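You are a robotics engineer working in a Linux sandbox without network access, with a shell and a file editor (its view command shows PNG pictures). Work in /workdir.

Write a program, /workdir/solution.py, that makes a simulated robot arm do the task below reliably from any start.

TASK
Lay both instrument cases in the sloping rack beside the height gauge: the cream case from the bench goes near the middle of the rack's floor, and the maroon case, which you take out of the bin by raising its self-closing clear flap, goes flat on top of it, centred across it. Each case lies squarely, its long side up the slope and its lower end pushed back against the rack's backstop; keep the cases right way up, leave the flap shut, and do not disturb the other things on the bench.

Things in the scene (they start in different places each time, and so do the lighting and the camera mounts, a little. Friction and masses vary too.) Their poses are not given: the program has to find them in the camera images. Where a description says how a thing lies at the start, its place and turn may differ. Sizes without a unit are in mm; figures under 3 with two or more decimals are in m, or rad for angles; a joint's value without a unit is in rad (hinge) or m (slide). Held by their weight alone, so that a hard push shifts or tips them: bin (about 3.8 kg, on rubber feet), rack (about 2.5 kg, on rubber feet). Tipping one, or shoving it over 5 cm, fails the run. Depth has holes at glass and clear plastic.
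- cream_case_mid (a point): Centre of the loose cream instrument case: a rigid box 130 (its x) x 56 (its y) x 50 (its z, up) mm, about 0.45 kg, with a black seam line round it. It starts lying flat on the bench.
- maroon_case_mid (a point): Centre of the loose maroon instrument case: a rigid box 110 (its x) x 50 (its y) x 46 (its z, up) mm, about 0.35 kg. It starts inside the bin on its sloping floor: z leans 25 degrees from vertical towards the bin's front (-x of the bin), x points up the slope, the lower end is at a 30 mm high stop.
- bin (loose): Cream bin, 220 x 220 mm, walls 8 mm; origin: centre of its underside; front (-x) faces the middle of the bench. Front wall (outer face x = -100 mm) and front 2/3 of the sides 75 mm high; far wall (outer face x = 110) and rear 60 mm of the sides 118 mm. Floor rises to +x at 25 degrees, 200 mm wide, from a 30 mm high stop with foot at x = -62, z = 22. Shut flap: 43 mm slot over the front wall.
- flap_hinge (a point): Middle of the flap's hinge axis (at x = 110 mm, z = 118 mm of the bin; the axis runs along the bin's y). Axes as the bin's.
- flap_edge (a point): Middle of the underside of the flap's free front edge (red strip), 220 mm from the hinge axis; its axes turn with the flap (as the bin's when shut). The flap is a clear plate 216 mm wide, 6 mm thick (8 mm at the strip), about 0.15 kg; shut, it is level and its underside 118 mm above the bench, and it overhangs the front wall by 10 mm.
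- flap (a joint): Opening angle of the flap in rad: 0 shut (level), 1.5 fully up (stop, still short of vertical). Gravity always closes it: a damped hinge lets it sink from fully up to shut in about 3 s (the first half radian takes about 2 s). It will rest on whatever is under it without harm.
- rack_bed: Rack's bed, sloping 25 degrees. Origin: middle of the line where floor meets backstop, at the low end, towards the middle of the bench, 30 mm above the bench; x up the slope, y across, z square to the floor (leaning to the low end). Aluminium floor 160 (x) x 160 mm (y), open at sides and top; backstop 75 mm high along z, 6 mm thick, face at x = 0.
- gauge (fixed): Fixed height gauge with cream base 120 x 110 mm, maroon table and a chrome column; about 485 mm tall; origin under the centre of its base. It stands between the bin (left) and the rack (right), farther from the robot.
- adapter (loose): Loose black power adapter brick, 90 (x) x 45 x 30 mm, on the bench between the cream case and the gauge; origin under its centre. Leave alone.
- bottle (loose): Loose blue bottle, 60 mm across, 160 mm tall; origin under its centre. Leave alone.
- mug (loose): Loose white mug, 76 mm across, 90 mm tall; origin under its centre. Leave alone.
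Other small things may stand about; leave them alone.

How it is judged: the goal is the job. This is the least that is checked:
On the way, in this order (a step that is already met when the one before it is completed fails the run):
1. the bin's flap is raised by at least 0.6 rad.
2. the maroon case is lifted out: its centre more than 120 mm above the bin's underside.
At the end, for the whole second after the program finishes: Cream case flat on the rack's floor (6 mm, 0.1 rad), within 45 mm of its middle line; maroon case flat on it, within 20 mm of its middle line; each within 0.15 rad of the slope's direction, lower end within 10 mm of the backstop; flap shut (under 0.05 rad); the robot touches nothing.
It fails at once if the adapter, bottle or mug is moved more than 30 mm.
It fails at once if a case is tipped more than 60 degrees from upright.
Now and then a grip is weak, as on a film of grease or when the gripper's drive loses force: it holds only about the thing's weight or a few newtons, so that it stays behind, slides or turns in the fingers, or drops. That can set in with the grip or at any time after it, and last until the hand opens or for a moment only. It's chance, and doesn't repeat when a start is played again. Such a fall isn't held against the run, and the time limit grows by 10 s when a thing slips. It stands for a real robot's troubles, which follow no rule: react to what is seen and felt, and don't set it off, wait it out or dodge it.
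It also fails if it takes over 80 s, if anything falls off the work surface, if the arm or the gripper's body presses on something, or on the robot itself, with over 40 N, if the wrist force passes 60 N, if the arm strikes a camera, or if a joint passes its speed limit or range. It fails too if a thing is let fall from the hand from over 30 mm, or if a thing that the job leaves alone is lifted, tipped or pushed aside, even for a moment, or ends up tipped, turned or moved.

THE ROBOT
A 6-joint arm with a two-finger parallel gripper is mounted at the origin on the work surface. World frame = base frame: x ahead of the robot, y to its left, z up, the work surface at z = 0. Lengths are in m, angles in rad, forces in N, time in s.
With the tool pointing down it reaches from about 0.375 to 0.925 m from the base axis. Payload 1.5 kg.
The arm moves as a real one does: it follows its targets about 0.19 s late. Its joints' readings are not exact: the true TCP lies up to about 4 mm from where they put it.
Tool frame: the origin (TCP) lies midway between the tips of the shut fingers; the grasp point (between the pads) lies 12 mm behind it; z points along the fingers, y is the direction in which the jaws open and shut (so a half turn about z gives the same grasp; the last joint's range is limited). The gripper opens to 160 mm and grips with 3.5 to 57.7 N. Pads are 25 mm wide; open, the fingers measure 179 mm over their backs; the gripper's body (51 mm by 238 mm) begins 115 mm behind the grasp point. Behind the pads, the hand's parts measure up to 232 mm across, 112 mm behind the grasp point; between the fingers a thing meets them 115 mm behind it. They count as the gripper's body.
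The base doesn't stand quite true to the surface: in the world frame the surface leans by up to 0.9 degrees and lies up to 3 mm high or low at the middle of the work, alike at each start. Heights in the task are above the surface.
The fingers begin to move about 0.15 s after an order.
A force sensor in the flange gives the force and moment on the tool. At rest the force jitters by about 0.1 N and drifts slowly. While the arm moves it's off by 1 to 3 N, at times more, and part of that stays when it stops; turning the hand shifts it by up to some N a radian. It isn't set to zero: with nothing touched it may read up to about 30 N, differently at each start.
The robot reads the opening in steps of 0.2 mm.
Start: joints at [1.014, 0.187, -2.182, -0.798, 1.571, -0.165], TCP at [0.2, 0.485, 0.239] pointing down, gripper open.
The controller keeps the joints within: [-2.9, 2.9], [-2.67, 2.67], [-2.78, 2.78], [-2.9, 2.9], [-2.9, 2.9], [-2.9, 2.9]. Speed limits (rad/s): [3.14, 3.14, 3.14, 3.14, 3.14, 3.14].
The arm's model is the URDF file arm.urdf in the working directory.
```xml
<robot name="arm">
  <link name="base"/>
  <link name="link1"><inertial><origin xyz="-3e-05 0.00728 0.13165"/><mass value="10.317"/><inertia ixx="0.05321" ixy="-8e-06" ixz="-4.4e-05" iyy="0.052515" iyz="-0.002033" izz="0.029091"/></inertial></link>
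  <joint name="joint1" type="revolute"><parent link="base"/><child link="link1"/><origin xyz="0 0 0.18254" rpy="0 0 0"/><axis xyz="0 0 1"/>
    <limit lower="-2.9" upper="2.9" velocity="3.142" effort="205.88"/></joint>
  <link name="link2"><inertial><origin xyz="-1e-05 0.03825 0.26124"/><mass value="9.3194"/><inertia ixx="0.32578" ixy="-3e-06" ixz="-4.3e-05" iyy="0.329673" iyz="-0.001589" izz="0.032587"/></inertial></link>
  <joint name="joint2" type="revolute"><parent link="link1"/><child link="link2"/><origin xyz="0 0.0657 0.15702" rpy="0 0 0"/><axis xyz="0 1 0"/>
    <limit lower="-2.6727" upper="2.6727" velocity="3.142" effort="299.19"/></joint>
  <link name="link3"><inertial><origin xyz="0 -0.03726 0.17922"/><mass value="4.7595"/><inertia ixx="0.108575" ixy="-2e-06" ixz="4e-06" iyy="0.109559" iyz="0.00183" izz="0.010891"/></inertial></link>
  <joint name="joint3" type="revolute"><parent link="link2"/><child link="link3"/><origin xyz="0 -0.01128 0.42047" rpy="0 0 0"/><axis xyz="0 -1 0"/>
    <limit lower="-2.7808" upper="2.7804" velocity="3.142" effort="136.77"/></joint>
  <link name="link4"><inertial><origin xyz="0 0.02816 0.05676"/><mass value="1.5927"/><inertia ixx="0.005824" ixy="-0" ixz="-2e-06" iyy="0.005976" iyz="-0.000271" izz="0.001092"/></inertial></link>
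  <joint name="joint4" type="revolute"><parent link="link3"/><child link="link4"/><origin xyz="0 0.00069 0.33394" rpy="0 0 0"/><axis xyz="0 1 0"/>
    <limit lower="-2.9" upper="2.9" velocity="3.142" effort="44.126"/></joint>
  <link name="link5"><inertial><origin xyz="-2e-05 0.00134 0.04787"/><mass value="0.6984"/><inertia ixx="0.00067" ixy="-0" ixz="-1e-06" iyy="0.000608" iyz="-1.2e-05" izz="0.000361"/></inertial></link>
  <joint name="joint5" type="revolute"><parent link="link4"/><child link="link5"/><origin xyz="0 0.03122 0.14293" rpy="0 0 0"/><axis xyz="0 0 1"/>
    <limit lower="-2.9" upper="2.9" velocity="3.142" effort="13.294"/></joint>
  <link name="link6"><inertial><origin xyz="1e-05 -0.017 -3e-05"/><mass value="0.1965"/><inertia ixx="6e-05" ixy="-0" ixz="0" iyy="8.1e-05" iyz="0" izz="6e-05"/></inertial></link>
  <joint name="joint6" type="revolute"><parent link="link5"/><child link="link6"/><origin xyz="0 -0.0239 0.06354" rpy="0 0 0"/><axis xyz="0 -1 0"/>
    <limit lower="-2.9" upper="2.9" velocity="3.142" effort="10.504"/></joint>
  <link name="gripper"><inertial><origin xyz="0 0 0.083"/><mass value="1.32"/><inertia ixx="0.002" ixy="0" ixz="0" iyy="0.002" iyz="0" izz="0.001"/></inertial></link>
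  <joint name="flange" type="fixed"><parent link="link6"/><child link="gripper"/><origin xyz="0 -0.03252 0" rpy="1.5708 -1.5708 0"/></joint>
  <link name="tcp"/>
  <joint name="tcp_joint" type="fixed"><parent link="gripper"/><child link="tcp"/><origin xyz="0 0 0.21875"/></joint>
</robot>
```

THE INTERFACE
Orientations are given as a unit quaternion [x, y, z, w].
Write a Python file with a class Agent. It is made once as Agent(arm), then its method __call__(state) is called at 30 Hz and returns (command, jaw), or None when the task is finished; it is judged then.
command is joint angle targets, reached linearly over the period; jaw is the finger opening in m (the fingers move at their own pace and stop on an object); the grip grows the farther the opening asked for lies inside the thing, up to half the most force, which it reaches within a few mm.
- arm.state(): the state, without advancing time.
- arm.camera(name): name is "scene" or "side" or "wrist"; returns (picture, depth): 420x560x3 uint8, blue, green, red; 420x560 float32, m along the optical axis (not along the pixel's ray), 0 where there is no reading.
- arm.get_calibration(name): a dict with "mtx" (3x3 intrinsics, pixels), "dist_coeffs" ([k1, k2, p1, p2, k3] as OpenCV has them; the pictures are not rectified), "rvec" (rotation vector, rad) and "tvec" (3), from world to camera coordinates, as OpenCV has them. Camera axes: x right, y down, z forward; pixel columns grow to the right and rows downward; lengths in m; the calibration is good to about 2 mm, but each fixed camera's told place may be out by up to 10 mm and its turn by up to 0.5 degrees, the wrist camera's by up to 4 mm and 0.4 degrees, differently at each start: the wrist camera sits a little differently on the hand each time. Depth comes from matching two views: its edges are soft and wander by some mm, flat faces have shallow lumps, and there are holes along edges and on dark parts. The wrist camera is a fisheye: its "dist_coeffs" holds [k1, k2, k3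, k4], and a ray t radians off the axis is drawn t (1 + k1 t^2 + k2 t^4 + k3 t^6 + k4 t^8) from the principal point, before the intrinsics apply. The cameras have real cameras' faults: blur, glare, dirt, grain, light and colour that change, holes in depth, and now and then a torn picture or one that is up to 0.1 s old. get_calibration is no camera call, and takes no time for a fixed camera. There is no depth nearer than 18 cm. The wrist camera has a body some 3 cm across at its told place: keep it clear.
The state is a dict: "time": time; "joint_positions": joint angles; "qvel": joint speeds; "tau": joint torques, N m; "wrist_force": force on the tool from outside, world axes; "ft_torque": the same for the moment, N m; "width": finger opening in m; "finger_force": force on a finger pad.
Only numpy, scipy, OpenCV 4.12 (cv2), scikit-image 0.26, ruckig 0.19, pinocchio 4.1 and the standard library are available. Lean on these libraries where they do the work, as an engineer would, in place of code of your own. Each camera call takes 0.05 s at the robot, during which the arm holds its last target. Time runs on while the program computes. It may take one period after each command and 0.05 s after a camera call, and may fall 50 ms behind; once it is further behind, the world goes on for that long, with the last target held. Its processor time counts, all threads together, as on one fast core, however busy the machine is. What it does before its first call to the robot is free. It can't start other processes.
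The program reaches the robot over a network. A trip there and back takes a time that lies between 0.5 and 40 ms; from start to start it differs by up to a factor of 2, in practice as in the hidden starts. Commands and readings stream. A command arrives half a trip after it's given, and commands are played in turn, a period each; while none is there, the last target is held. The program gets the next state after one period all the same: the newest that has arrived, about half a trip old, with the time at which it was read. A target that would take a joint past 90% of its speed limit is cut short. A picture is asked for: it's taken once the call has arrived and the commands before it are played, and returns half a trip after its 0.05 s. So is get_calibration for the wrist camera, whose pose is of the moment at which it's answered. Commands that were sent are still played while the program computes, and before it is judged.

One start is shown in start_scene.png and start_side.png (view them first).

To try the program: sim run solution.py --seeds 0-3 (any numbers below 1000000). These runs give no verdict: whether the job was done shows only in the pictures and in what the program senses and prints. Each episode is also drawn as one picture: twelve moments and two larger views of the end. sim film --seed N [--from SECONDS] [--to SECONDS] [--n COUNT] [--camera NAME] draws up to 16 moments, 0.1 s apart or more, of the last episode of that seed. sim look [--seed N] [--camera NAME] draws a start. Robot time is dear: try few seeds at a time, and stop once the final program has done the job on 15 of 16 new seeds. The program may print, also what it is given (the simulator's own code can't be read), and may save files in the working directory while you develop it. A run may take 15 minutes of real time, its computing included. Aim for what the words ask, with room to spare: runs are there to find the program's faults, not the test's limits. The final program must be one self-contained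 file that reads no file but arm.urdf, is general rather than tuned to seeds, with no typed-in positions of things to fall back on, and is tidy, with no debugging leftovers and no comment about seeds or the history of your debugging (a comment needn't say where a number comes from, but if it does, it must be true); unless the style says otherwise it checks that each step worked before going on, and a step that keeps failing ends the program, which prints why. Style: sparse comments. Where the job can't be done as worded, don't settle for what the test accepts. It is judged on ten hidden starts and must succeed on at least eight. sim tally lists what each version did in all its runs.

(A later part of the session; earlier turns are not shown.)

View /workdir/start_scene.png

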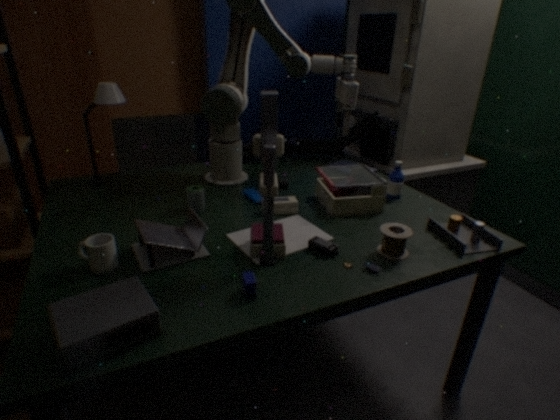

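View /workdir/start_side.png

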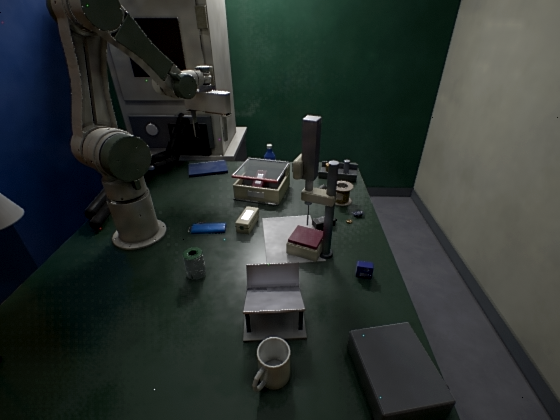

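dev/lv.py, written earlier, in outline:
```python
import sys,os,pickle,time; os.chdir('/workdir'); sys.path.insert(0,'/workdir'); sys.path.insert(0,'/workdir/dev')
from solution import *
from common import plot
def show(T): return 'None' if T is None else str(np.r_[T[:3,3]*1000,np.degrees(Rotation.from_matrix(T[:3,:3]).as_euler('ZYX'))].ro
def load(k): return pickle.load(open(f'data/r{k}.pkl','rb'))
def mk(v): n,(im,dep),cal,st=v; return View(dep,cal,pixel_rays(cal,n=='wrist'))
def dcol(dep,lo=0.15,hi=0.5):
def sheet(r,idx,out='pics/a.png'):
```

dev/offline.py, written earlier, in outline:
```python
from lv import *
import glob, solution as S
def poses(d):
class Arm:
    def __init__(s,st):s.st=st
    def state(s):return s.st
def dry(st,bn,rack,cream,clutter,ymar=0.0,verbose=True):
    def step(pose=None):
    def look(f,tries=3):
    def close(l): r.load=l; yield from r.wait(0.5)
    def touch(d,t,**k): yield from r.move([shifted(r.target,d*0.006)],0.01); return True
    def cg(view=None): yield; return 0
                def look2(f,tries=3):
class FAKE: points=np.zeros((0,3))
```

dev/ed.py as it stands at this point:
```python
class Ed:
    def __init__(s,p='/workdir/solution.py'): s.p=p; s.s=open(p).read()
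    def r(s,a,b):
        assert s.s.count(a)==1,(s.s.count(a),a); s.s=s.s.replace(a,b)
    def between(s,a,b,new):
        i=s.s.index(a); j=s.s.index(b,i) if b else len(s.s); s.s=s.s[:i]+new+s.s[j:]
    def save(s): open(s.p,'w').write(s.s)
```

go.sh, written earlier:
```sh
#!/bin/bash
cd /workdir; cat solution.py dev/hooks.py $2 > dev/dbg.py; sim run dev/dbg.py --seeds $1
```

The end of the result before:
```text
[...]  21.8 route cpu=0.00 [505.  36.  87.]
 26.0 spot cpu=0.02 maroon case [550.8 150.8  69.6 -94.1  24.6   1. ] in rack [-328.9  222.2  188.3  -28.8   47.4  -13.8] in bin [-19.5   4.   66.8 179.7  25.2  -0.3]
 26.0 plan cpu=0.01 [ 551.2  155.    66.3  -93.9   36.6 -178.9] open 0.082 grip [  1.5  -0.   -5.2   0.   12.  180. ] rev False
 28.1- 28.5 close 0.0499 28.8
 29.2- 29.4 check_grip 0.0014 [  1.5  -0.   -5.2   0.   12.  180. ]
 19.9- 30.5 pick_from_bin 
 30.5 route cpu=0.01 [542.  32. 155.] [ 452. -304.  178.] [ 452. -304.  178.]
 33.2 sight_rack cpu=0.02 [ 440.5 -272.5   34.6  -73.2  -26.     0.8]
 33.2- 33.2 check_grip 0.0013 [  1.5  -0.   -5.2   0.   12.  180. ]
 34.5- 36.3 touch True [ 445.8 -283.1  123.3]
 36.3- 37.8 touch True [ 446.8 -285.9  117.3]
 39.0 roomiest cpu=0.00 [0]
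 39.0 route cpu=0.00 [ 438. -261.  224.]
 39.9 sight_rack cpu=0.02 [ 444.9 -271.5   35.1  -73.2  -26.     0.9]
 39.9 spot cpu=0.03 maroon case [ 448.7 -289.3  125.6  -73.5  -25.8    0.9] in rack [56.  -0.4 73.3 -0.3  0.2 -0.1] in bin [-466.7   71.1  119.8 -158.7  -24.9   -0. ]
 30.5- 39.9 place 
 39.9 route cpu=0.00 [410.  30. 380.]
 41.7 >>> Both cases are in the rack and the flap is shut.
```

```bash
cd /workdir/dev; python3 -c "
from lv import *
r=load(551960);b=r['model']['bench']
idx=[i for i,v in enumerate(r['views']) if 17.5<v[3]['time']<18.7 or 27.5<v[3]['time']<28];print(idx)
sheet(r,[3,idx[0],idx[-1]])
for i in idx[:2]:
  for top,l,w in top_faces(mk(r['views'][i]),b): print(i,show(top),round(l,4),round(w,4))
"
```

View /workdir/pics/a.png

```text
[7, 8, 9, 12]
7 [ 613.7 -275.5   70.4   -1.7   -1.   -25.4] 0.1608 0.1607
7 [ 847.7 -543.4   81.2  -78.7   -0.6    0.7] 0.1969 0.155
7 [ 627.8 -240.1  109.2  -91.7  -25.5    0.8] 0.1306 0.102
7 [ 670.  -113.2   70.9  178.5    1.     0.5] 0.08 0.0327
7 [ 845.2 -197.5   58.7  169.4    0.7    0.3] 0.0495 0.027
7 [ 287.6 -201.7   89.9  -40.6   -0.3    0.1] 0.0593 0.0571
8 [ 614.5 -275.1   70.4   -1.3   -0.8  -25.4] 0.1612 0.1607
8 [ 847.5 -543.5   81.7  -79.1   -0.6    0.8] 0.1965 0.1552
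8 [ 630.6 -240.1  109.5   88.5   25.4   -0.7] 0.1301 0.1236
8 [ 669.5 -113.3   71.   177.3    1.1   -0.6] 0.0812 0.0334
8 [ 845.7 -197.5   59.2  170.5    0.7    0.5] 0.0513 0.0272
8 [ 287.2 -202.4   89.9   90.3    0.2   -0.8] 0.0591 0.0589
```

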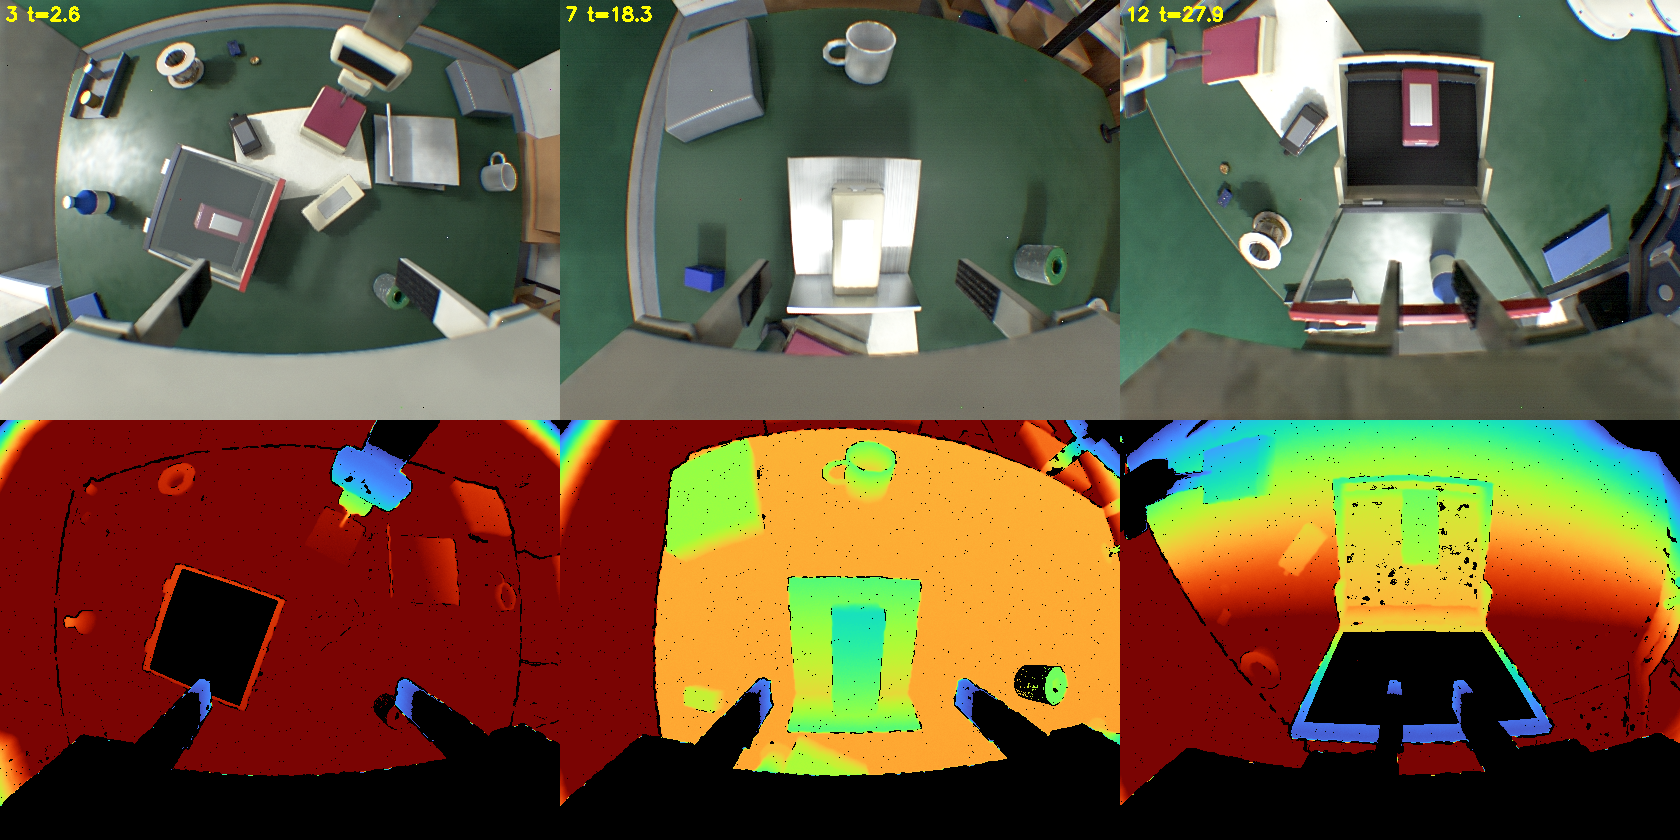

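```bash
cd /workdir/dev; cat > t7.py <<'E'
from offline import *
r=load(551960);m=r['model'];A=Agent(Arm(r['log'][0][0]));A.bin,A.rack,A.bench,A.clutter=m['bin'],m['rack'],m['bench'],m['clutter']
A.cream.pose=A.seat(A.cream);case=A.maroon;case.pose=A.bin@frame((-.0195,.007,.066),pitch=-SLOPE)
ob=A.obstacles(case,False)
for p in (-35,-24,-12,0,12,18,24,30,35,45):
    hold=backed_off(hand_pose((0,0,case.size[2]/2-GRIP_DEPTH),np.pi,np.radians(p)),-PAD_CENTRE);g=case.pose@hold
    print(p,A.crowding([g,backed_off(g,APPROACH),shifted(g,0.05*UP)],ob,0.082).round(2),end=' ')
    for rev in(0,1):
        rel=A.seat(case,rev)@hold;print(A.crowding([rel,backed_off(rel,APPROACH),A.above(rel,Load(case,np.linalg.inv(hold)))],ob,0.07).round(2),end=' ')
    print()
P=A.clutter;P=P[(P[:,2]>0.14)&(P[:,0]>0.45)&(abs(P[:,1])<0.3)]
V=[mk(r['views'][i]) for i in (1,2,3,4)]
ims=[]
for a,b in ((0,2),(1,2),(1,0)):
    im=np.zeros((700,500,3),np.uint8)
    for v,c in zip(V,[(255,255,0),(0,255,255),(0,0,255),(255,0,255)]):
        Q=v.points;Q=Q[(Q[:,2]>0.14)&(Q[:,0]>0.5)&(Q[:,0]<0.85)&(abs(Q[:,1]+0.1)<0.13)&(Q[:,2]<0.55)]-(0.53,-0.25,0.1)
        im[(690-Q[:,b]*1600).astype(int).clip(0,699),(Q[:,a]*1600).astype(int).clip(0,499)]=c
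    im[::80,::4]=90;im[::4,::80]=90;ims.append(im)
cv2.imwrite('pics/a.png',np.hstack(ims))
E
python3 t7.py
```

View /workdir/pics/a.png

```text
-35 [0. 0. 0.] [0. 0. 0.] [1. 1. 1.] 
-24 [0. 0. 0.] [0.31 0.22 0.  ] [1. 1. 1.] 
-12 [0.   0.06 0.  ] [0.75 0.94 0.77] [1. 1. 1.] 
0 [inf inf inf] [1. 1. 1.] [1. 1. 1.] 
12 [inf inf inf] [1. 1. 1.] [0.46 0.43 0.  ] 
18 [inf inf inf] [1. 1. 1.] [0. 0. 0.] 
24 [inf inf inf] [1. 1. 1.] [0. 0. 0.] 
30 [inf inf inf] [1. 1. 1.] [0. 0. 0.] 
35 [inf inf inf] [1. 1. 1.] [0. 0. 0.] 
45 [inf inf inf] [1.  0.8 1. ] [0. 0. 0.]
```

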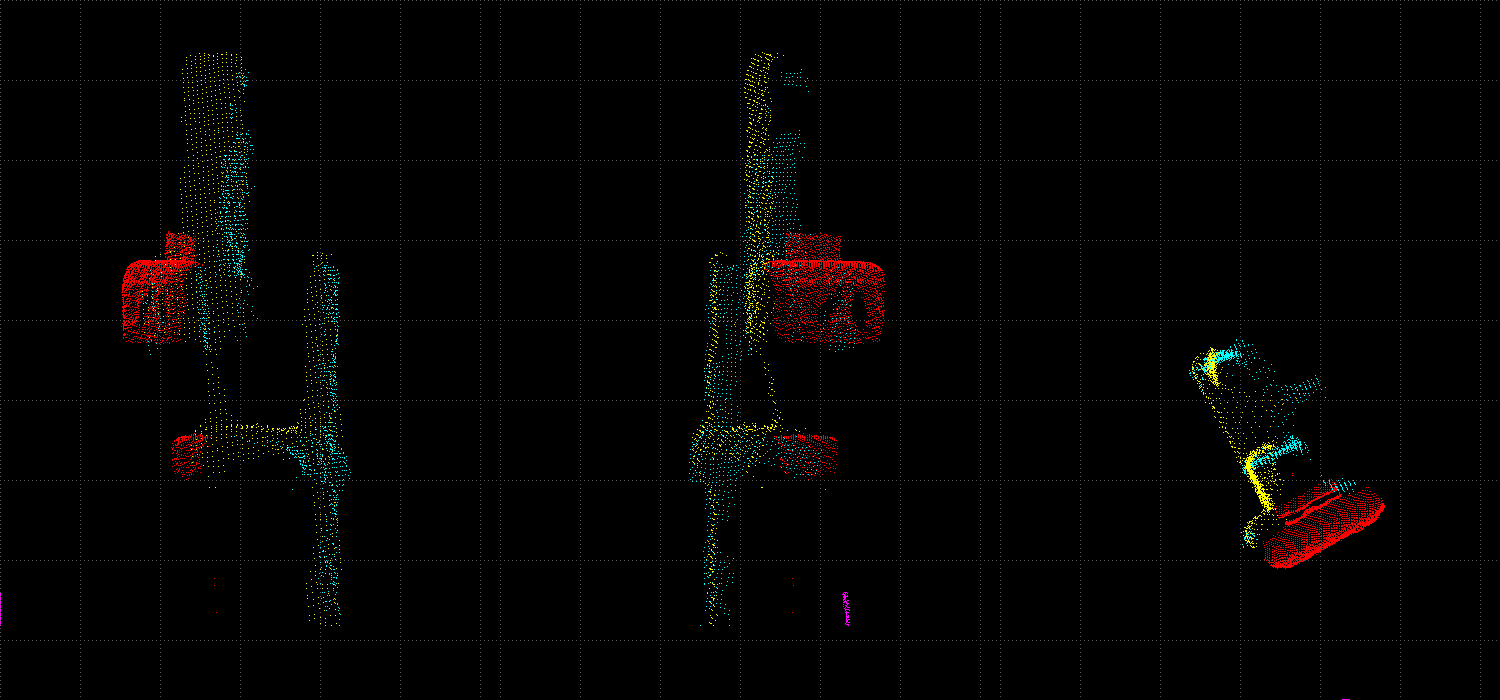

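```bash
cd /workdir; python3 - <<'E'
import sys; sys.path.insert(0,'dev')
from ed import Ed
e=Ed()
e.r('''        aligned = normals @ np.median(normals[seed], axis=0) > 0.9
        inliers = seed & aligned
''','''        alignment = normals @ np.median(normals[seed], axis=0)
        aligned, crossing = alignment > 0.9, view.valid[window] & (alignment < 0.45)
        inliers = seed & aligned
''')
e.r('''            level = view.read[window] & (np.abs(''','''            level = view.read[window] & ~crossing & (np.abs(''')
e.r('''            if in_bin:
                camera, _, pointing = relative(self.bin, grasp)[0, :3]
                if camera > -0.3 or pointing < 0.2:
                    continue
            turn = to_coordinates(grasp)[5]
            base = abs(pitch) * 0.3 + abs(turn - turn_now) * 0.01
''','''            turn = to_coordinates(grasp)[5]
            base = abs(pitch) * 0.3 + abs(turn - turn_now) * 0.01
            if in_bin:
                # The camera keeps away from the flap, which meets an upright hand sooner than a leaning one.
                camera, _, lean = relative(self.bin, grasp)[0, :3]
                if camera > -0.3 or lean < -0.03:
                    continue
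                base += max(0.2 - lean, 0)
''')
e.r("[0, 12, -12, 24, -24, 35, -35]","[0, 12, -12, 18, -18, 24, -24, 35, -35]")
e.r("sides = (0, 0.04, -0.04, 0.075, -0.075)","sides = (0, 0.04, -0.04, 0.07, -0.07, 0.088, -0.088)")
e.r('''        slants = [(50, 0), (50, 17), (50, -17), (43, 0), (43, 17), (43, -17), (50, 34), (50, -34), (37, 0)]
        arcs = [self.flap_arc(lean, side, yaw) for lean, yaw in np.radians(slants) for side in sides]
        arc = self.roomiest(arcs, 0.0, KDTree(self.clutter), patience=0.006)
''','''        slants = np.radians([(50, 0), (50, 17), (43, 0), (43, 17), (50, 32), (37, 0), (43, 32), (37, 17)])
        arcs = [self.flap_arc(lean, side, np.copysign(yaw, -side)) for lean, yaw in slants for side in sides]
        arc = self.roomiest(arcs, 0.0, KDTree(self.clutter), patience=0.006)
''')
e.r("(under + 0.036,","(under + 0.028,")
e.r("np.array([FREE_SPEED, NEAR_SPEED]))","np.array([0.45, 0.17]), ramp=0.3)")
e.save()
E
cd dev; python3 -c "
from lv import *
for k in (551960,565569):
 r=load(k);b=r['model']['bench']
 for i,v in enumerate(r['views'][:14]):
  if i<3: continue
  for top,l,w in top_faces(mk(v),b):
    if 0.1<l<0.14 and w<0.07 and w>0.04: print(i,show(top),round(l,4),round(w,4))
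"; OMP_NUM_THREADS=1 python3 offline.py | cut -c1-150; rm ../data/r*; ./go.sh 11-11; ./go.sh 14-14;  cat ../data/r*.txt
```

```text
3 [478.2 -64.3  53.8 129.9   1.1   0.2] 0.1301 0.0568
4 [480.2 -60.7  54.4 128.6   0.9  -0.2] 0.1275 0.0541
7 [ 614.  -239.9  109.1  -91.4  -25.5    0.7] 0.1294 0.0547
8 [ 613.9 -240.3  109.6   87.9   25.4   -1. ] 0.1291 0.0548
9 [ 613.6 -240.   109.2  -91.4  -25.5    0.8] 0.1294 0.0549
10 [ 608.6 -243.9  110.   -91.7  -25.6    1.2] 0.1274 0.0535
12 [437.4 161.4  89.9  68.6 -25.1   0.2] 0.1082 0.0476
13 [ 609.3 -244.4  110.2   87.9   25.5   -1.2] 0.127 0.0536
3 [ 475.9  -15.    52.8 -170.9    1.     1. ] 0.1246 0.0533
4 [ 474.3  -16.4   52.9 -171.1    1.     0.7] 0.1284 0.0545
7 [ 452.  -306.4  108.5  106.8   26.    -0.8] 0.1294 0.0552
8 [ 451.7 -306.8  108.6  -73.5  -26.1    0.9] 0.1297 0.0547
9 [ 451.8 -306.5  108.5  107.    26.1   -0.8] 0.1296 0.0547
10 [ 452.8 -305.7  107.5  106.2   25.8   -0.7] 0.1252 0.0523
12 [549.7 141.3  90.5 -94.1  24.6   1. ] 0.1075 0.0479
13 [756.2 111.5  72.4 175.2   1.    0.3] 0.1164 0.0563
13 [479.3 177.7  53.9 -87.8  24.3   3.8] 0.1191 0.058
f539425 ok gap 0.022 in pick cream case qv 2.0 t 31 ['p=-0 o=0.072 rel=-85', 'p=-0 o=0.082 rel=-85'] cpu 0.3 [45. 28.] [56.  1.]
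f551603 ok gap 0.039 in place cream case qv 2.3 t 34 ['p=-12 o=0.088 rel=110', 'p=-12 o=0.082 rel=110'] cpu 0.2 [45. 26.] [47.  2.]
f551960 ok gap 0.027 in place maroon case qv 2.0 t 33 ['p=12 o=0.088 rel=-95', 'p=-24 o=0.082 rel=85'] cpu 0.3 [46. 17.] [48. -8.]
f555185 ok gap 0.043 in pick cream case qv 1.7 t 31 ['p=12 o=0.088 rel=-70', 'p=12 o=0.082 rel=-70'] cpu 0.3 [57. 25.] [49.  2.]
f556511 ok gap 0.045 in pick cream case qv 2.3 t 33 ['p=-12 o=0.088 rel=110', 'p=-0 o=0.082 rel=-70'] cpu 0.2 [45. 29.] [ 54. -12.]
f557120 ok gap 0.029 in pick maroon case qv 2.3 t 33 ['p=12 o=0.072 rel=-80', 'p=-12 o=0.082 rel=100'] cpu 0.3 [50. 23.] [45.  2.]
f565569 FAIL pick maroon case: there is no room for the hand gap 0.014 in pick cream case qv 1.1 t 15 ['p=12 o=0.072 rel=-70'] cpu 0.2 [68. 15.] [48. 
f567553 ok gap 0.047 in place maroon case qv 2.0 t 32 ['p=-0 o=0.088 rel=95', 'p=-0 o=0.082 rel=-85'] cpu 0.2 [49. 20.] [46. -4.]
f570607 ok gap 0.037 in home qv 1.9 t 32 ['p=-0 o=0.088 rel=90', 'p=-0 o=0.082 rel=-90'] cpu 0.2 [51. 17.] [49. -9.]
f571380 ok gap 0.038 in pick maroon case qv 1.4 t 31 ['p=-0 o=0.088 rel=-90', 'p=-0 o=0.082 rel=-90'] cpu 0.2 [56. 22.] [ 42. -13.]
f571916 ok gap 0.027 in pick maroon case qv 1.7 t 32 ['p=-0 o=0.088 rel=-95', 'p=-0 o=0.082 rel=-95'] cpu 0.3 [52. 30.] [45. -1.]
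f572147 ok gap 0.022 in pick cream case qv 2.1 t 32 ['p=-0 o=0.088 rel=100', 'p=-0 o=0.082 rel=-80'] cpu 0.2 [56. 31.] [45.  3.]
f572231 ok gap 0.016 in pick maroon case qv 2.3 t 34 ['p=-12 o=0.088 rel=105', 'p=-0 o=0.082 rel=-75'] cpu 0.4 [61. 21.] [ 44. -10.]
f573140 ok gap 0.032 in place cream case qv 1.8 t 32 ['p=-12 o=0.080 rel=-90', 'p=-0 o=0.082 rel=-90'] cpu 0.3 [43. 29.] [53. -6.]
f576068 ok gap 0.034 in place cream case qv 1.8 t 33 ['p=-0 o=0.088 rel=-85', 'p=12 o=0.082 rel=-85'] cpu 0.3 [64. 22.] [44.  2.]
f579907 ok gap 0.033 in place cream case qv 1.7 t 33 ['p=12 o=0.088 rel=-80', 'p=12 o=0.082 rel=-80'] cpu 0.3 [58. 22.] [54. -0.]
f580597 ok gap 0.031 in place maroon case qv 1.6 t 31 ['p=12 o=0.088 rel=-70', 'p=12 o=0.082 rel=-70'] cpu 0.3 [54. 32.] [50.  6.]
f580860 ok gap 0.024 in pick maroon case qv 2.1 t 34 ['p=-0 o=0.088 rel=105', 'p=12 o=0.082 rel=-75'] cpu 0.3 [49. 27.] [48. -2.]
f588475 ok gap 0.031 in pick maroon case qv 2.3 t 33 ['p=-0 o=0.088 rel=-90', 'p=-12 o=0.082 rel=90'] cpu 0.3 [55. 29.] [48. -1.]
f591394 ok gap 0.051 in place cream case qv 2.1 t 33 ['p=12 o=0.080 rel=-70', 'p=-12 o=0.082 rel=110'] cpu 0.2 [39. 39.] [48. 13.]
g0.pkl ok gap 0.023 in pick maroon case qv 1.6 t 32 ['p=-0 o=0.088 rel=-75', 'p=-0 o=0.082 rel=-75'] cpu 0.3 [52. 29.] [50. -9.]
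g1.pkl ok gap 0.039 in place cream case qv 1.4 t 33 ['p=-0 o=0.088 rel=-90', 'p=-0 o=0.082 rel=-90'] cpu 0.2 [50. 38.] [45. 11.]
g2.pkl ok gap 0.028 in place maroon case qv 2.0 t 32 ['p=-12 o=0.088 rel=95', 'p=-0 o=0.082 rel=-85'] cpu 0.3 [60. 23.] [54. -5.]
g3.pkl ok gap 0.032 in home qv 2.1 t 33 ['p=-0 o=0.088 rel=85', 'p=-0 o=0.082 rel=-95'] cpu 0.2 [42. 36.] [50.  8.]
g4.pkl ok gap 0.039 in place cream case qv 2.2 t 32 ['p=-12 o=0.088 rel=95', 'p=-0 o=0.082 rel=-85'] cpu 0.2 [50. 33.] [54. -2.]
g5.pkl ok gap 0.050 in place maroon case qv 1.4 t 32 ['p=-0 o=0.080 rel=-95', 'p=-0 o=0.082 rel=-95'] cpu 0.3 [54. 18.] [53. -4.]
seed 11: ran (42.79 s, 0.98 s of it while the program computed)
  peaks (forces smoothed over 0.04 s; joint_speed as a share of its limit): {'wrist_N': 9.37, 'joint_speed': 0.64}
  printed:
    41.3 Both cases are in the rack and the flap is shut.
       cream case [ 64.8   1.3  25.3 179.7  -0.    0.1]
       maroon case [ 56.2   4.4  73.2 179.4  -0.   -0.4]
       log 551960
seed 11 drawn, picture: /workdir/pics/film_35_11.png
1 run
seed 14: ran (60.1 s, 3.02 s of it while the program computed)
  peaks (forces smoothed over 0.04 s; joint_speed as a share of its limit): {'wrist_N': 14.8, 'joint_speed': 0.73}
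  printed:
    17.7 Trying again: there is no clear way for the hand.
    24.6 Trying again: there is no room to grip the cream case.
    29.2 Trying again: the maroon case is not to be seen.
    35.9 Trying again: there is no room to grip the cream case.
    40.4 Trying again: the maroon case is not to be seen.
    47.2 Trying again: there is no room to grip the cream case.
    51.8 Trying again: the maroon case is not to be seen.
    58.5 Stopped: the maroon case is still not in place: gap to the backstop 0.013, height -0.046.
       cream case [63.8  4.7 25.1 -0.  -0.  -0.1]
       maroon case [ 67.7   7.   26.8 178.9  -1.9   1.3]
       log 572231
seed 14 drawn, picture: /workdir/pics/film_36_14.png
1 run
  0.0 route cpu=0.00 [410.  30. 380.]
  0.0-  2.6 survey bin [455.1 184.    1.2  69.3   0.2  -1. ] rack [ 618.4 -209.    38.   -91.2  -25.8    0.6] cream [481.  -63.   29.1 129.    1.    0.1] n=2699 cam [-2.7151  0.8526  0.    ]
  2.6 plan cpu=0.05 [479.5 -61.1  26.3 -51.   11.  179.9] open 0.080 grip [  1.9  -0.   -3.2 180.  -12.  180. ] rev True
  2.6 roomiest cpu=0.00 [4]
  2.6 route cpu=0.01 [433. -77. 134.]
  4.5 spot cpu=0.02 cream case [483.6 -62.7  29.  129.1   0.9  -0.4] in rack [-133.1 -137.2   55.7 -137.1  -19.   -17.2] in bin [-220.9 -114.1   25.2   59.8   -0.1   -0. ]
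  4.5 plan cpu=0.05 [ 482.1  -60.8   26.2  -50.8   11.1 -179.6] open 0.080 grip [  1.9  -0.   -3.2 180.  -12.  180. ] rev True
  5.3 route cpu=0.02 [420. -77. 134.] [420. -70.  85.] [489. -70.  85.]
  7.3-  7.8 close 0.0559 28.8
  8.4-  8.7 check_grip 0.0005 [  1.9  -0.   -3.2 180.  -12.  180. ]
  2.6-  8.7 pick 
  8.7 route cpu=0.03 [420. -61.  83.] [ 420. -269.  190.] [ 617. -269.  190.]
 11.7 sight_rack cpu=0.02 [ 615.9 -206.    36.7  -91.6  -25.4    0.9]
 11.7- 11.7 check_grip 0.0002 [  1.9  -0.   -3.2 180.  -12.  180. ]
 13.3- 14.7 touch True [ 614.2 -251.3   89.6]
 14.7- 16.0 touch True [ 614.2 -253.9   84.2]
 17.3 roomiest cpu=0.00 [0]
 17.3 route cpu=0.01 [ 614. -240.  190.] [ 613. -228.  191.] [ 613. -228.  191.]
 18.2 sight_rack cpu=0.02 [ 616.  -205.8   36.7  -91.8  -25.5    0.9]
 18.2 spot cpu=0.04 cream case [ 615.3 -253.4   87.4   87.8   25.4   -1. ] in rack [ 64.8   1.3  25.3 179.7  -0.    0.1] in bin [-353.  -305.6   80.    18.9   25.    -0. ]
  8.7- 18.2 place 
 18.2 roomiest cpu=0.00 [2]
 18.2 route cpu=0.01 [ 470. -228.  191.] [440.  41. 192.] [440.  41. 192.]
 20.3 roomiest cpu=0.00 [4]
 20.3 route cpu=0.01 [440.  41. 192.] [474.  38. 135.] [474.  38.  87.]
 24.6 spot cpu=0.02 maroon case [440.9 167.9  68.   68.5 -25.    0.1] in rack [-318.8 -183.8  189.4  151.6  -48.    14. ] in bin [-19.9   7.1  66.1  -1.4 -25.    1.1]
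 24.6 plan cpu=0.02 [ 439.9  165.3   62.4 -111.5    1.   179.9] open 0.082 grip [ -2.8  -0.   -5.6 180.   24.  180. ] rev False
 26.4- 26.9 close 0.0500 28.6
 27.5- 27.8 check_grip 0.0002 [ -2.8  -0.   -5.6 180.   24.  180. ]
 18.2- 28.9 pick_from_bin 
 28.9 route cpu=0.02 [399.  56. 173.] [ 520. -235.  181.] [ 615. -235.  181.]
 33.2 sight_rack cpu=0.02 [ 621.2 -209.9   37.2  -92.1  -25.8    1.5]
 33.2- 33.2 check_grip 0.0001 [ -2.8  -0.   -5.6 180.   24.  180. ]
 34.5- 35.8 touch True [ 619.9 -223.9  127.3]
 35.8- 37.1 touch True [ 620.  -226.2  122.5]
 38.4 roomiest cpu=0.00 [0]
 38.4 route cpu=0.00 [ 619. -224.  190.] [ 617. -223.  232.] [ 617. -223.  232.]
 39.3 sight_rack cpu=0.02 [ 620.2 -209.5   37.5  -91.9  -25.7    1.4]
 39.3 spot cpu=0.04 maroon case [ 622.1 -228.5  127.9   87.4   25.6   -2.1] in rack [ 56.2   4.4  73.2 179.4  -0.   -0.4] in bin [-327.6 -302.5  121.    18.3   25.3   -1.2]
 28.9- 39.3 place 
 39.3 route cpu=0.01 [410.  30. 380.]
 41.3 >>> Both cases are in the rack and the flap is shut.
  0.0 route cpu=0.00 [410.  30. 380.]
  0.0-  2.6 survey bin [622.2 220.1   7.6  90.8   0.   -0.9] rack [ 443.8 -326.3   36.4  -77.8  -24.9    1.3] cream [ 444.7  -84.4   30.2 -110.9    0.2    1.1] n=3047 cam [-0.9918  0.0524  0.    ]
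  2.6 plan cpu=0.01 [445.7 -82.1  27.5  69.3 -12.2 178.9] open 0.088 grip [ -1.9  -0.   -3.2 180.   12.  180. ] rev False
  2.6 roomiest cpu=0.00 [0]
  2.6 route cpu=0.01 [ 435. -103.  135.]
  4.6 spot cpu=0.02 cream case [443.7 -90.7  30.3  68.4   0.2  -0.9] in rack [-211.5   51.8   90.3  143.3  -19.5   14.7] in bin [-308.3  182.3   25.4  -22.3    0.5   -0.1]
  4.6 plan cpu=0.02 [444.6 -88.4  27.6  68.6 -11.8 179.1] open 0.088 grip [ -1.9  -0.   -3.2  -0.  -12.  180. ] rev True
  5.3 route cpu=0.00 [439. -99.  86.]
  7.1-  7.5 close 0.0559 28.8
  8.2-  8.4 check_grip 0.0004 [ -1.9  -0.   -3.2  -0.  -12.  180. ]
  2.6-  8.4 pick 
  8.4 route cpu=0.01 [445. -88. 158.] [ 456. -386.  188.] [ 456. -386.  188.]
 10.9 sight_rack cpu=0.03 [ 449.  -332.6   39.   -76.7  -26.     0.8]
 10.9- 10.9 check_grip 0.0005 [ -1.9  -0.   -3.2  -0.  -12.  180. ]
 12.6- 14.3 touch True [ 458.3 -373.5   91. ]
 14.3- 15.6 touch True [ 458.9 -375.7   86.2]
 16.8 roomiest cpu=0.00 [0]
 16.8 route cpu=0.01 [ 451. -350.  193.]
 17.7 sight_rack cpu=0.02 [ 447.2 -333.4   39.6  -76.1  -26.     0.5]
 17.7 spot cpu=0.04 cream case [ 460.  -377.1   89.8  -77.1  -26.     1. ] in rack [62.9  2.2 25.2 -0.9  0.   0. ] in bin [-594.9  169.    84.7 -167.4  -25.8    0. ]
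  8.4- 17.7 place 
 17.7 roomiest cpu=0.01 [13]
 17.7 >>> Trying again: there is no clear way for the hand.
 18.5 route cpu=0.00 [410.  30. 380.]
 20.5 sight_rack cpu=0.02 [ 443.3 -328.    36.7  -76.9  -25.1    0.9]
 20.5 spot cpu=0.04 cream case [ 458.7 -373.4   87.2  103.4   24.8   -2. ] in rack [  64.6    5.1   25.4 -179.7   -0.4   -1.3] in bin [-591.2  170.3   82.1   13.    24.6   -1.1]
 20.7 sight_rack cpu=0.02 [ 444.3 -325.7   36.3  -77.5  -25.1    1.2]
 20.7 spot cpu=0.04 cream case [ 458.4 -372.7   86.9  103.9   24.6   -1.1] in rack [  65.8    4.1   25.  -178.8   -0.5   -0.5] in bin [-590.5  170.5   81.8   13.5   24.4   -0.2]
 20.7 route cpu=0.00 [ 410. -200.  380.]
 22.3 sight_rack cpu=0.02 [ 446.8 -329.2   38.4  -76.1  -25.6    0.9]
 22.3 spot cpu=0.04 cream case [ 460.6 -373.9   88.8  103.5   25.8   -1.2] in rack [ 63.9   3.1  25.2 179.6   0.2  -0.1] in bin [-591.7  168.4   83.7   13.1   25.6   -0.3]
 22.5 sight_rack cpu=0.02 [ 449.2 -328.8   38.4  -76.8  -25.7    1.1]
 22.5 spot cpu=0.04 cream case [ 459.3 -374.    88.4  -76.9  -25.7    1.8] in rack [63.4 -0.1 25.  -0.1  0.   0.6] in bin [-591.8  169.7   83.3 -167.2  -25.5    0.8]
 22.5 route cpu=0.00 [410. 250. 380.]
 24.6 sight_rack cpu=0.02 [ 440.  -324.4   32.4  -76.7  -25.     0.8]
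 24.6 spot cpu=0.04 cream case [ 518.1 -406.    51.2  -77.9  -25.    -0.8] in rack [ 96.2  56.9 -25.   -1.1  -0.   -2.1] in bin [-624.6  111.8   45.1 -168.2  -24.8   -1.7]
 24.6 sight_rack cpu=0.02 [ 440.  -324.4   32.4  -76.7  -25.     0.8]
 24.6 spot cpu=0.03 maroon case [ 458.3 -372.5   85.7  -76.5  -24.8   -0. ] in rack [68.7  7.  26.7  0.2  0.2 -0.7] in bin [-590.3  170.7   80.6 -166.9  -24.6   -1. ]
 17.7- 24.6 recover 
 24.6 >>> Trying again: there is no room to grip the cream case.
 25.5 route cpu=0.00 [410.  30. 380.]
 26.9 sight_rack cpu=0.02 [ 442.6 -325.8   35.7  -77.2  -25.1    1.1]
 26.9 spot cpu=0.04 cream case [ 459.4 -373.6   87.1  -77.4  -24.9    2. ] in rack [67.3  6.3 25.1 -0.1  0.2  0.8] in bin [-591.4  169.6   82.  -167.7  -24.7    1.1]
 24.6- 26.9 recover 
 26.9 plan cpu=0.01 [ 460.7 -376.1   84.6  -77.   -24.8 -179.7] open 0.082 grip [   0.   -0.   -5.    0.    0. -180.] rev False
 26.9 roomiest cpu=0.00 [0]
 26.9 route cpu=0.01 [ 450. -331.  184.]
 29.2 >>> Trying again: the maroon case is not to be seen.
 29.9 route cpu=0.00 [410.  30. 380.]
 31.8 sight_rack cpu=0.02 [ 445.1 -325.8   36.4  -78.3  -25.1    1.3]
 31.8 spot cpu=0.04 cream case [ 458.7 -372.5   86.9  -76.9  -24.9    1.8] in rack [65.4  4.3 25.1  1.3  0.3  1.1] in bin [-590.3  170.3   81.8 -167.3  -24.7    0.9]
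 32.0 sight_rack cpu=0.02 [ 442.8 -327.2   36.6  -76.4  -25.2    0.9]
 32.0 spot cpu=0.04 cream case [ 459.2 -372.9   87.1  -77.3  -25.     2.4] in rack [65.2  5.6 25.  -0.8  0.2  1.1] in bin [-590.7  169.7   82.  -167.7  -24.8    1.5]
 32.0 route cpu=0.01 [ 410. -200.  380.]
 33.5 sight_rack cpu=0.02 [ 444.7 -330.6   38.7  -76.6  -25.6    1.2]
 33.5 spot cpu=0.04 cream case [ 459.6 -374.1   88.8  103.4   25.8   -1. ] in rack [  63.     5.    25.3 -179.9    0.1    0.2] in bin [-591.9  169.4   83.7   13.1   25.6   -0.1]
 33.8 sight_rack cpu=0.02 [ 444.2 -330.3   38.5  -76.6  -25.7    1.1]
 33.8 spot cpu=0.04 cream case [ 459.6 -374.3   88.9  -77.2  -25.9    1.2] in rack [63.6  5.2 25.1 -0.6 -0.2 -0.2] in bin [-592.1  169.4   83.7 -167.6  -25.7    0.2]
 33.8 route cpu=0.01 [410. 250. 380.]
 35.9 sight_rack cpu=0.02 [ 440.  -324.3   32.3  -76.4  -25.     0.7]
 35.9 spot cpu=0.04 cream case [ 517.7 -403.7   50.   -78.5  -24.6   -0.3] in rack [ 94.   56.5 -25.   -1.9   0.4  -1.9] in bin [-622.3  112.3   44.  -168.9  -24.4   -1.2]
 35.9 sight_rack cpu=0.02 [ 440.  -324.3   32.3  -76.4  -25.     0.7]
 35.9 spot cpu=0.03 maroon case [ 458.  -372.6   86.2  -77.3  -24.9    0.8] in rack [69.3  6.5 27.2 -0.9  0.1 -0.4] in bin [-590.4  170.9   81.1 -167.7  -24.7   -0.2]
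 29.2- 35.9 recover 
 35.9 >>> Trying again: there is no room to grip the cream case.
 36.7 route cpu=0.01 [410.  30. 380.]
 38.1 sight_rack cpu=0.02 [ 443.3 -326.3   36.   -77.5  -25.1    1.3]
 38.1 spot cpu=0.04 cream case [ 458.3 -373.    87.   103.6   25.2   -1.4] in rack [  65.8    5.2   25.3 -179.     0.1   -0.6] in bin [-590.8  170.6   81.9   13.3   25.    -0.5]
 35.9- 38.1 recover 
 38.1 plan cpu=0.01 [ 460.2 -374.7   84.8  -78.2  -13.  -178.7] open 0.082 grip [  1.5  -0.   -5.2   0.   12.  180. ] rev False
 38.1 roomiest cpu=0.00 [0]
 38.1 route cpu=0.00 [ 453. -351.  192.]
 40.4 >>> Trying again: the maroon case is not to be seen.
 41.1 route cpu=0.01 [410.  30. 380.]
 43.0 sight_rack cpu=0.02 [ 448.3 -324.7   36.1  -76.8  -25.2    1. ]
 43.0 spot cpu=0.04 cream case [ 458.7 -373.    87.2  104.    25.4   -1.9] in rack [  66.4   -0.5   25.3 -179.3    0.1   -1.2] in bin [-590.7  170.3   82.1   13.6   25.2   -1. ]
 43.2 sight_rack cpu=0.02 [ 443.9 -327.    36.6  -77.4  -25.3    1.1]
 43.2 spot cpu=0.04 cream case [ 458.6 -372.5   87.1  103.3   25.1   -1.1] in rack [  64.6    5.    25.2 -179.4   -0.2   -0.2] in bin [-590.3  170.3   82.    12.9   24.9   -0.2]
 43.2 route cpu=0.01 [ 410. -200.  380.]
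 44.8 sight_rack cpu=0.02 [ 445.3 -330.6   38.6  -77.2  -25.8    1.4]
 44.8 spot cpu=0.04 cream case [ 459.2 -374.2   88.8  -76.2  -25.9    0.8] in rack [62.9  4.5 25.3  0.9 -0.  -0.2] in bin [-592.   169.7   83.7 -166.6  -25.7   -0.2]
 45.0 sight_rack cpu=0.02 [ 444.2 -330.4   38.5  -75.7  -25.7    0.7]
 45.0 spot cpu=0.04 cream case [ 458.5 -375.2   88.9  104.6   25.8   -0.2] in rack [  64.2    3.1   25.  -179.7    0.1    0.4] in bin [-593.   170.5   83.8   14.3   25.6    0.8]
 45.0 route cpu=0.00 [410. 250. 380.]
 47.2 sight_rack cpu=0.02 [ 440.9 -324.2   32.2  -76.6  -25.1    0.8]
 47.2 spot cpu=0.04 cream case [ 519.  -406.1   51.4  -79.7  -24.5    2.6] in rack [ 96.6  56.7 -24.9  -2.8   0.6   0.5] in bin [-624.7  111.    45.3 -170.1  -24.3    1.7]
 47.2 sight_rack cpu=0.02 [ 440.9 -324.1   32.3  -76.6  -25.1    0.8]
 47.2 spot cpu=0.03 maroon case [ 458.  -372.3   85.8  102.6   25.    -1.5] in rack [ 68.7   5.8  26.8 179.2  -0.   -0.4] in bin [-590.1  170.9   80.7   12.2   24.8   -0.6]
 40.4- 47.2 recover 
 47.2 >>> Trying again: there is no room to grip the cream case.
 48.0 route cpu=0.00 [410.  30. 380.]
 49.4 sight_rack cpu=0.02 [ 443.3 -326.4   36.   -76.7  -25.1    1. ]
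 49.4 spot cpu=0.04 cream case [ 457.5 -373.7   87.   -77.   -25.1    1.8] in rack [66.2  3.4 25.2 -0.2 -0.   0.7] in bin [-591.5  171.5   81.9 -167.4  -24.9    0.8]
 47.2- 49.4 recover 
 49.4 plan cpu=0.01 [ 460.3 -374.3   84.2  -77.2  -13.1 -178.3] open 0.082 grip [  1.5  -0.   -5.2 180.  -12.  180. ] rev True
 49.4 roomiest cpu=0.00 [0]
 49.4 route cpu=0.00 [ 452. -351.  191.]
 51.8 >>> Trying again: the maroon case is not to be seen.
 52.4 route cpu=0.01 [410.  30. 380.]
 54.3 sight_rack cpu=0.02 [ 445.4 -324.7   36.1  -78.5  -24.9    1.6]
 54.3 spot cpu=0.04 cream case [ 459.8 -372.2   87.3  103.3   25.1   -2.3] in rack [  66.4    5.4   25.4 -178.3    0.2   -1.5] in bin [-590.   169.1   82.2   12.9   24.9   -1.4]
 54.5 sight_rack cpu=0.02 [ 445.9 -324.5   36.2  -78.9  -24.8    1.8]
 54.5 spot cpu=0.04 cream case [ 458.2 -372.6   87.   104.5   25.4   -1.7] in rack [  66.3    3.5   25.3 -176.9    0.6   -1.3] in bin [-590.4  170.8   81.9   14.1   25.2   -0.8]
 54.5 route cpu=0.00 [ 410. -200.  380.]
 56.1 sight_rack cpu=0.02 [ 444.7 -330.3   38.8  -76.4  -25.6    1. ]
 56.1 spot cpu=0.04 cream case [ 459.4 -374.3   88.8  -77.4  -25.9    1.3] in rack [63.3  4.4 25.1 -0.9 -0.3 -0.2] in bin [-592.2  169.6   83.7 -167.8  -25.7    0.3]
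 56.3 sight_rack cpu=0.02 [ 445.  -330.    38.5  -77.2  -25.7    1.3]
 56.3 spot cpu=0.04 cream case [ 459.3 -374.5   88.8  -77.2  -25.7    1.2] in rack [63.8  4.7 25.1 -0.  -0.  -0.1] in bin [-592.3  169.6   83.7 -167.6  -25.5    0.2]
 56.3 route cpu=0.00 [410. 250. 380.]
 58.5 sight_rack cpu=0.02 [ 439.9 -325.3   32.1  -76.3  -25.6    1. ]
 58.5 spot cpu=0.04 maroon case [ 458.1 -371.8   85.6  102.6   23.7   -0.2] in rack [ 67.7   7.   26.8 178.9  -1.9   1.3] in bin [-589.6  170.9   80.5   12.2   23.5    0.8]
 51.8- 58.5 recover 
 58.5 >>> Stopped: the maroon case is still not in place: gap to the backstop 0.013, height -0.046.
```

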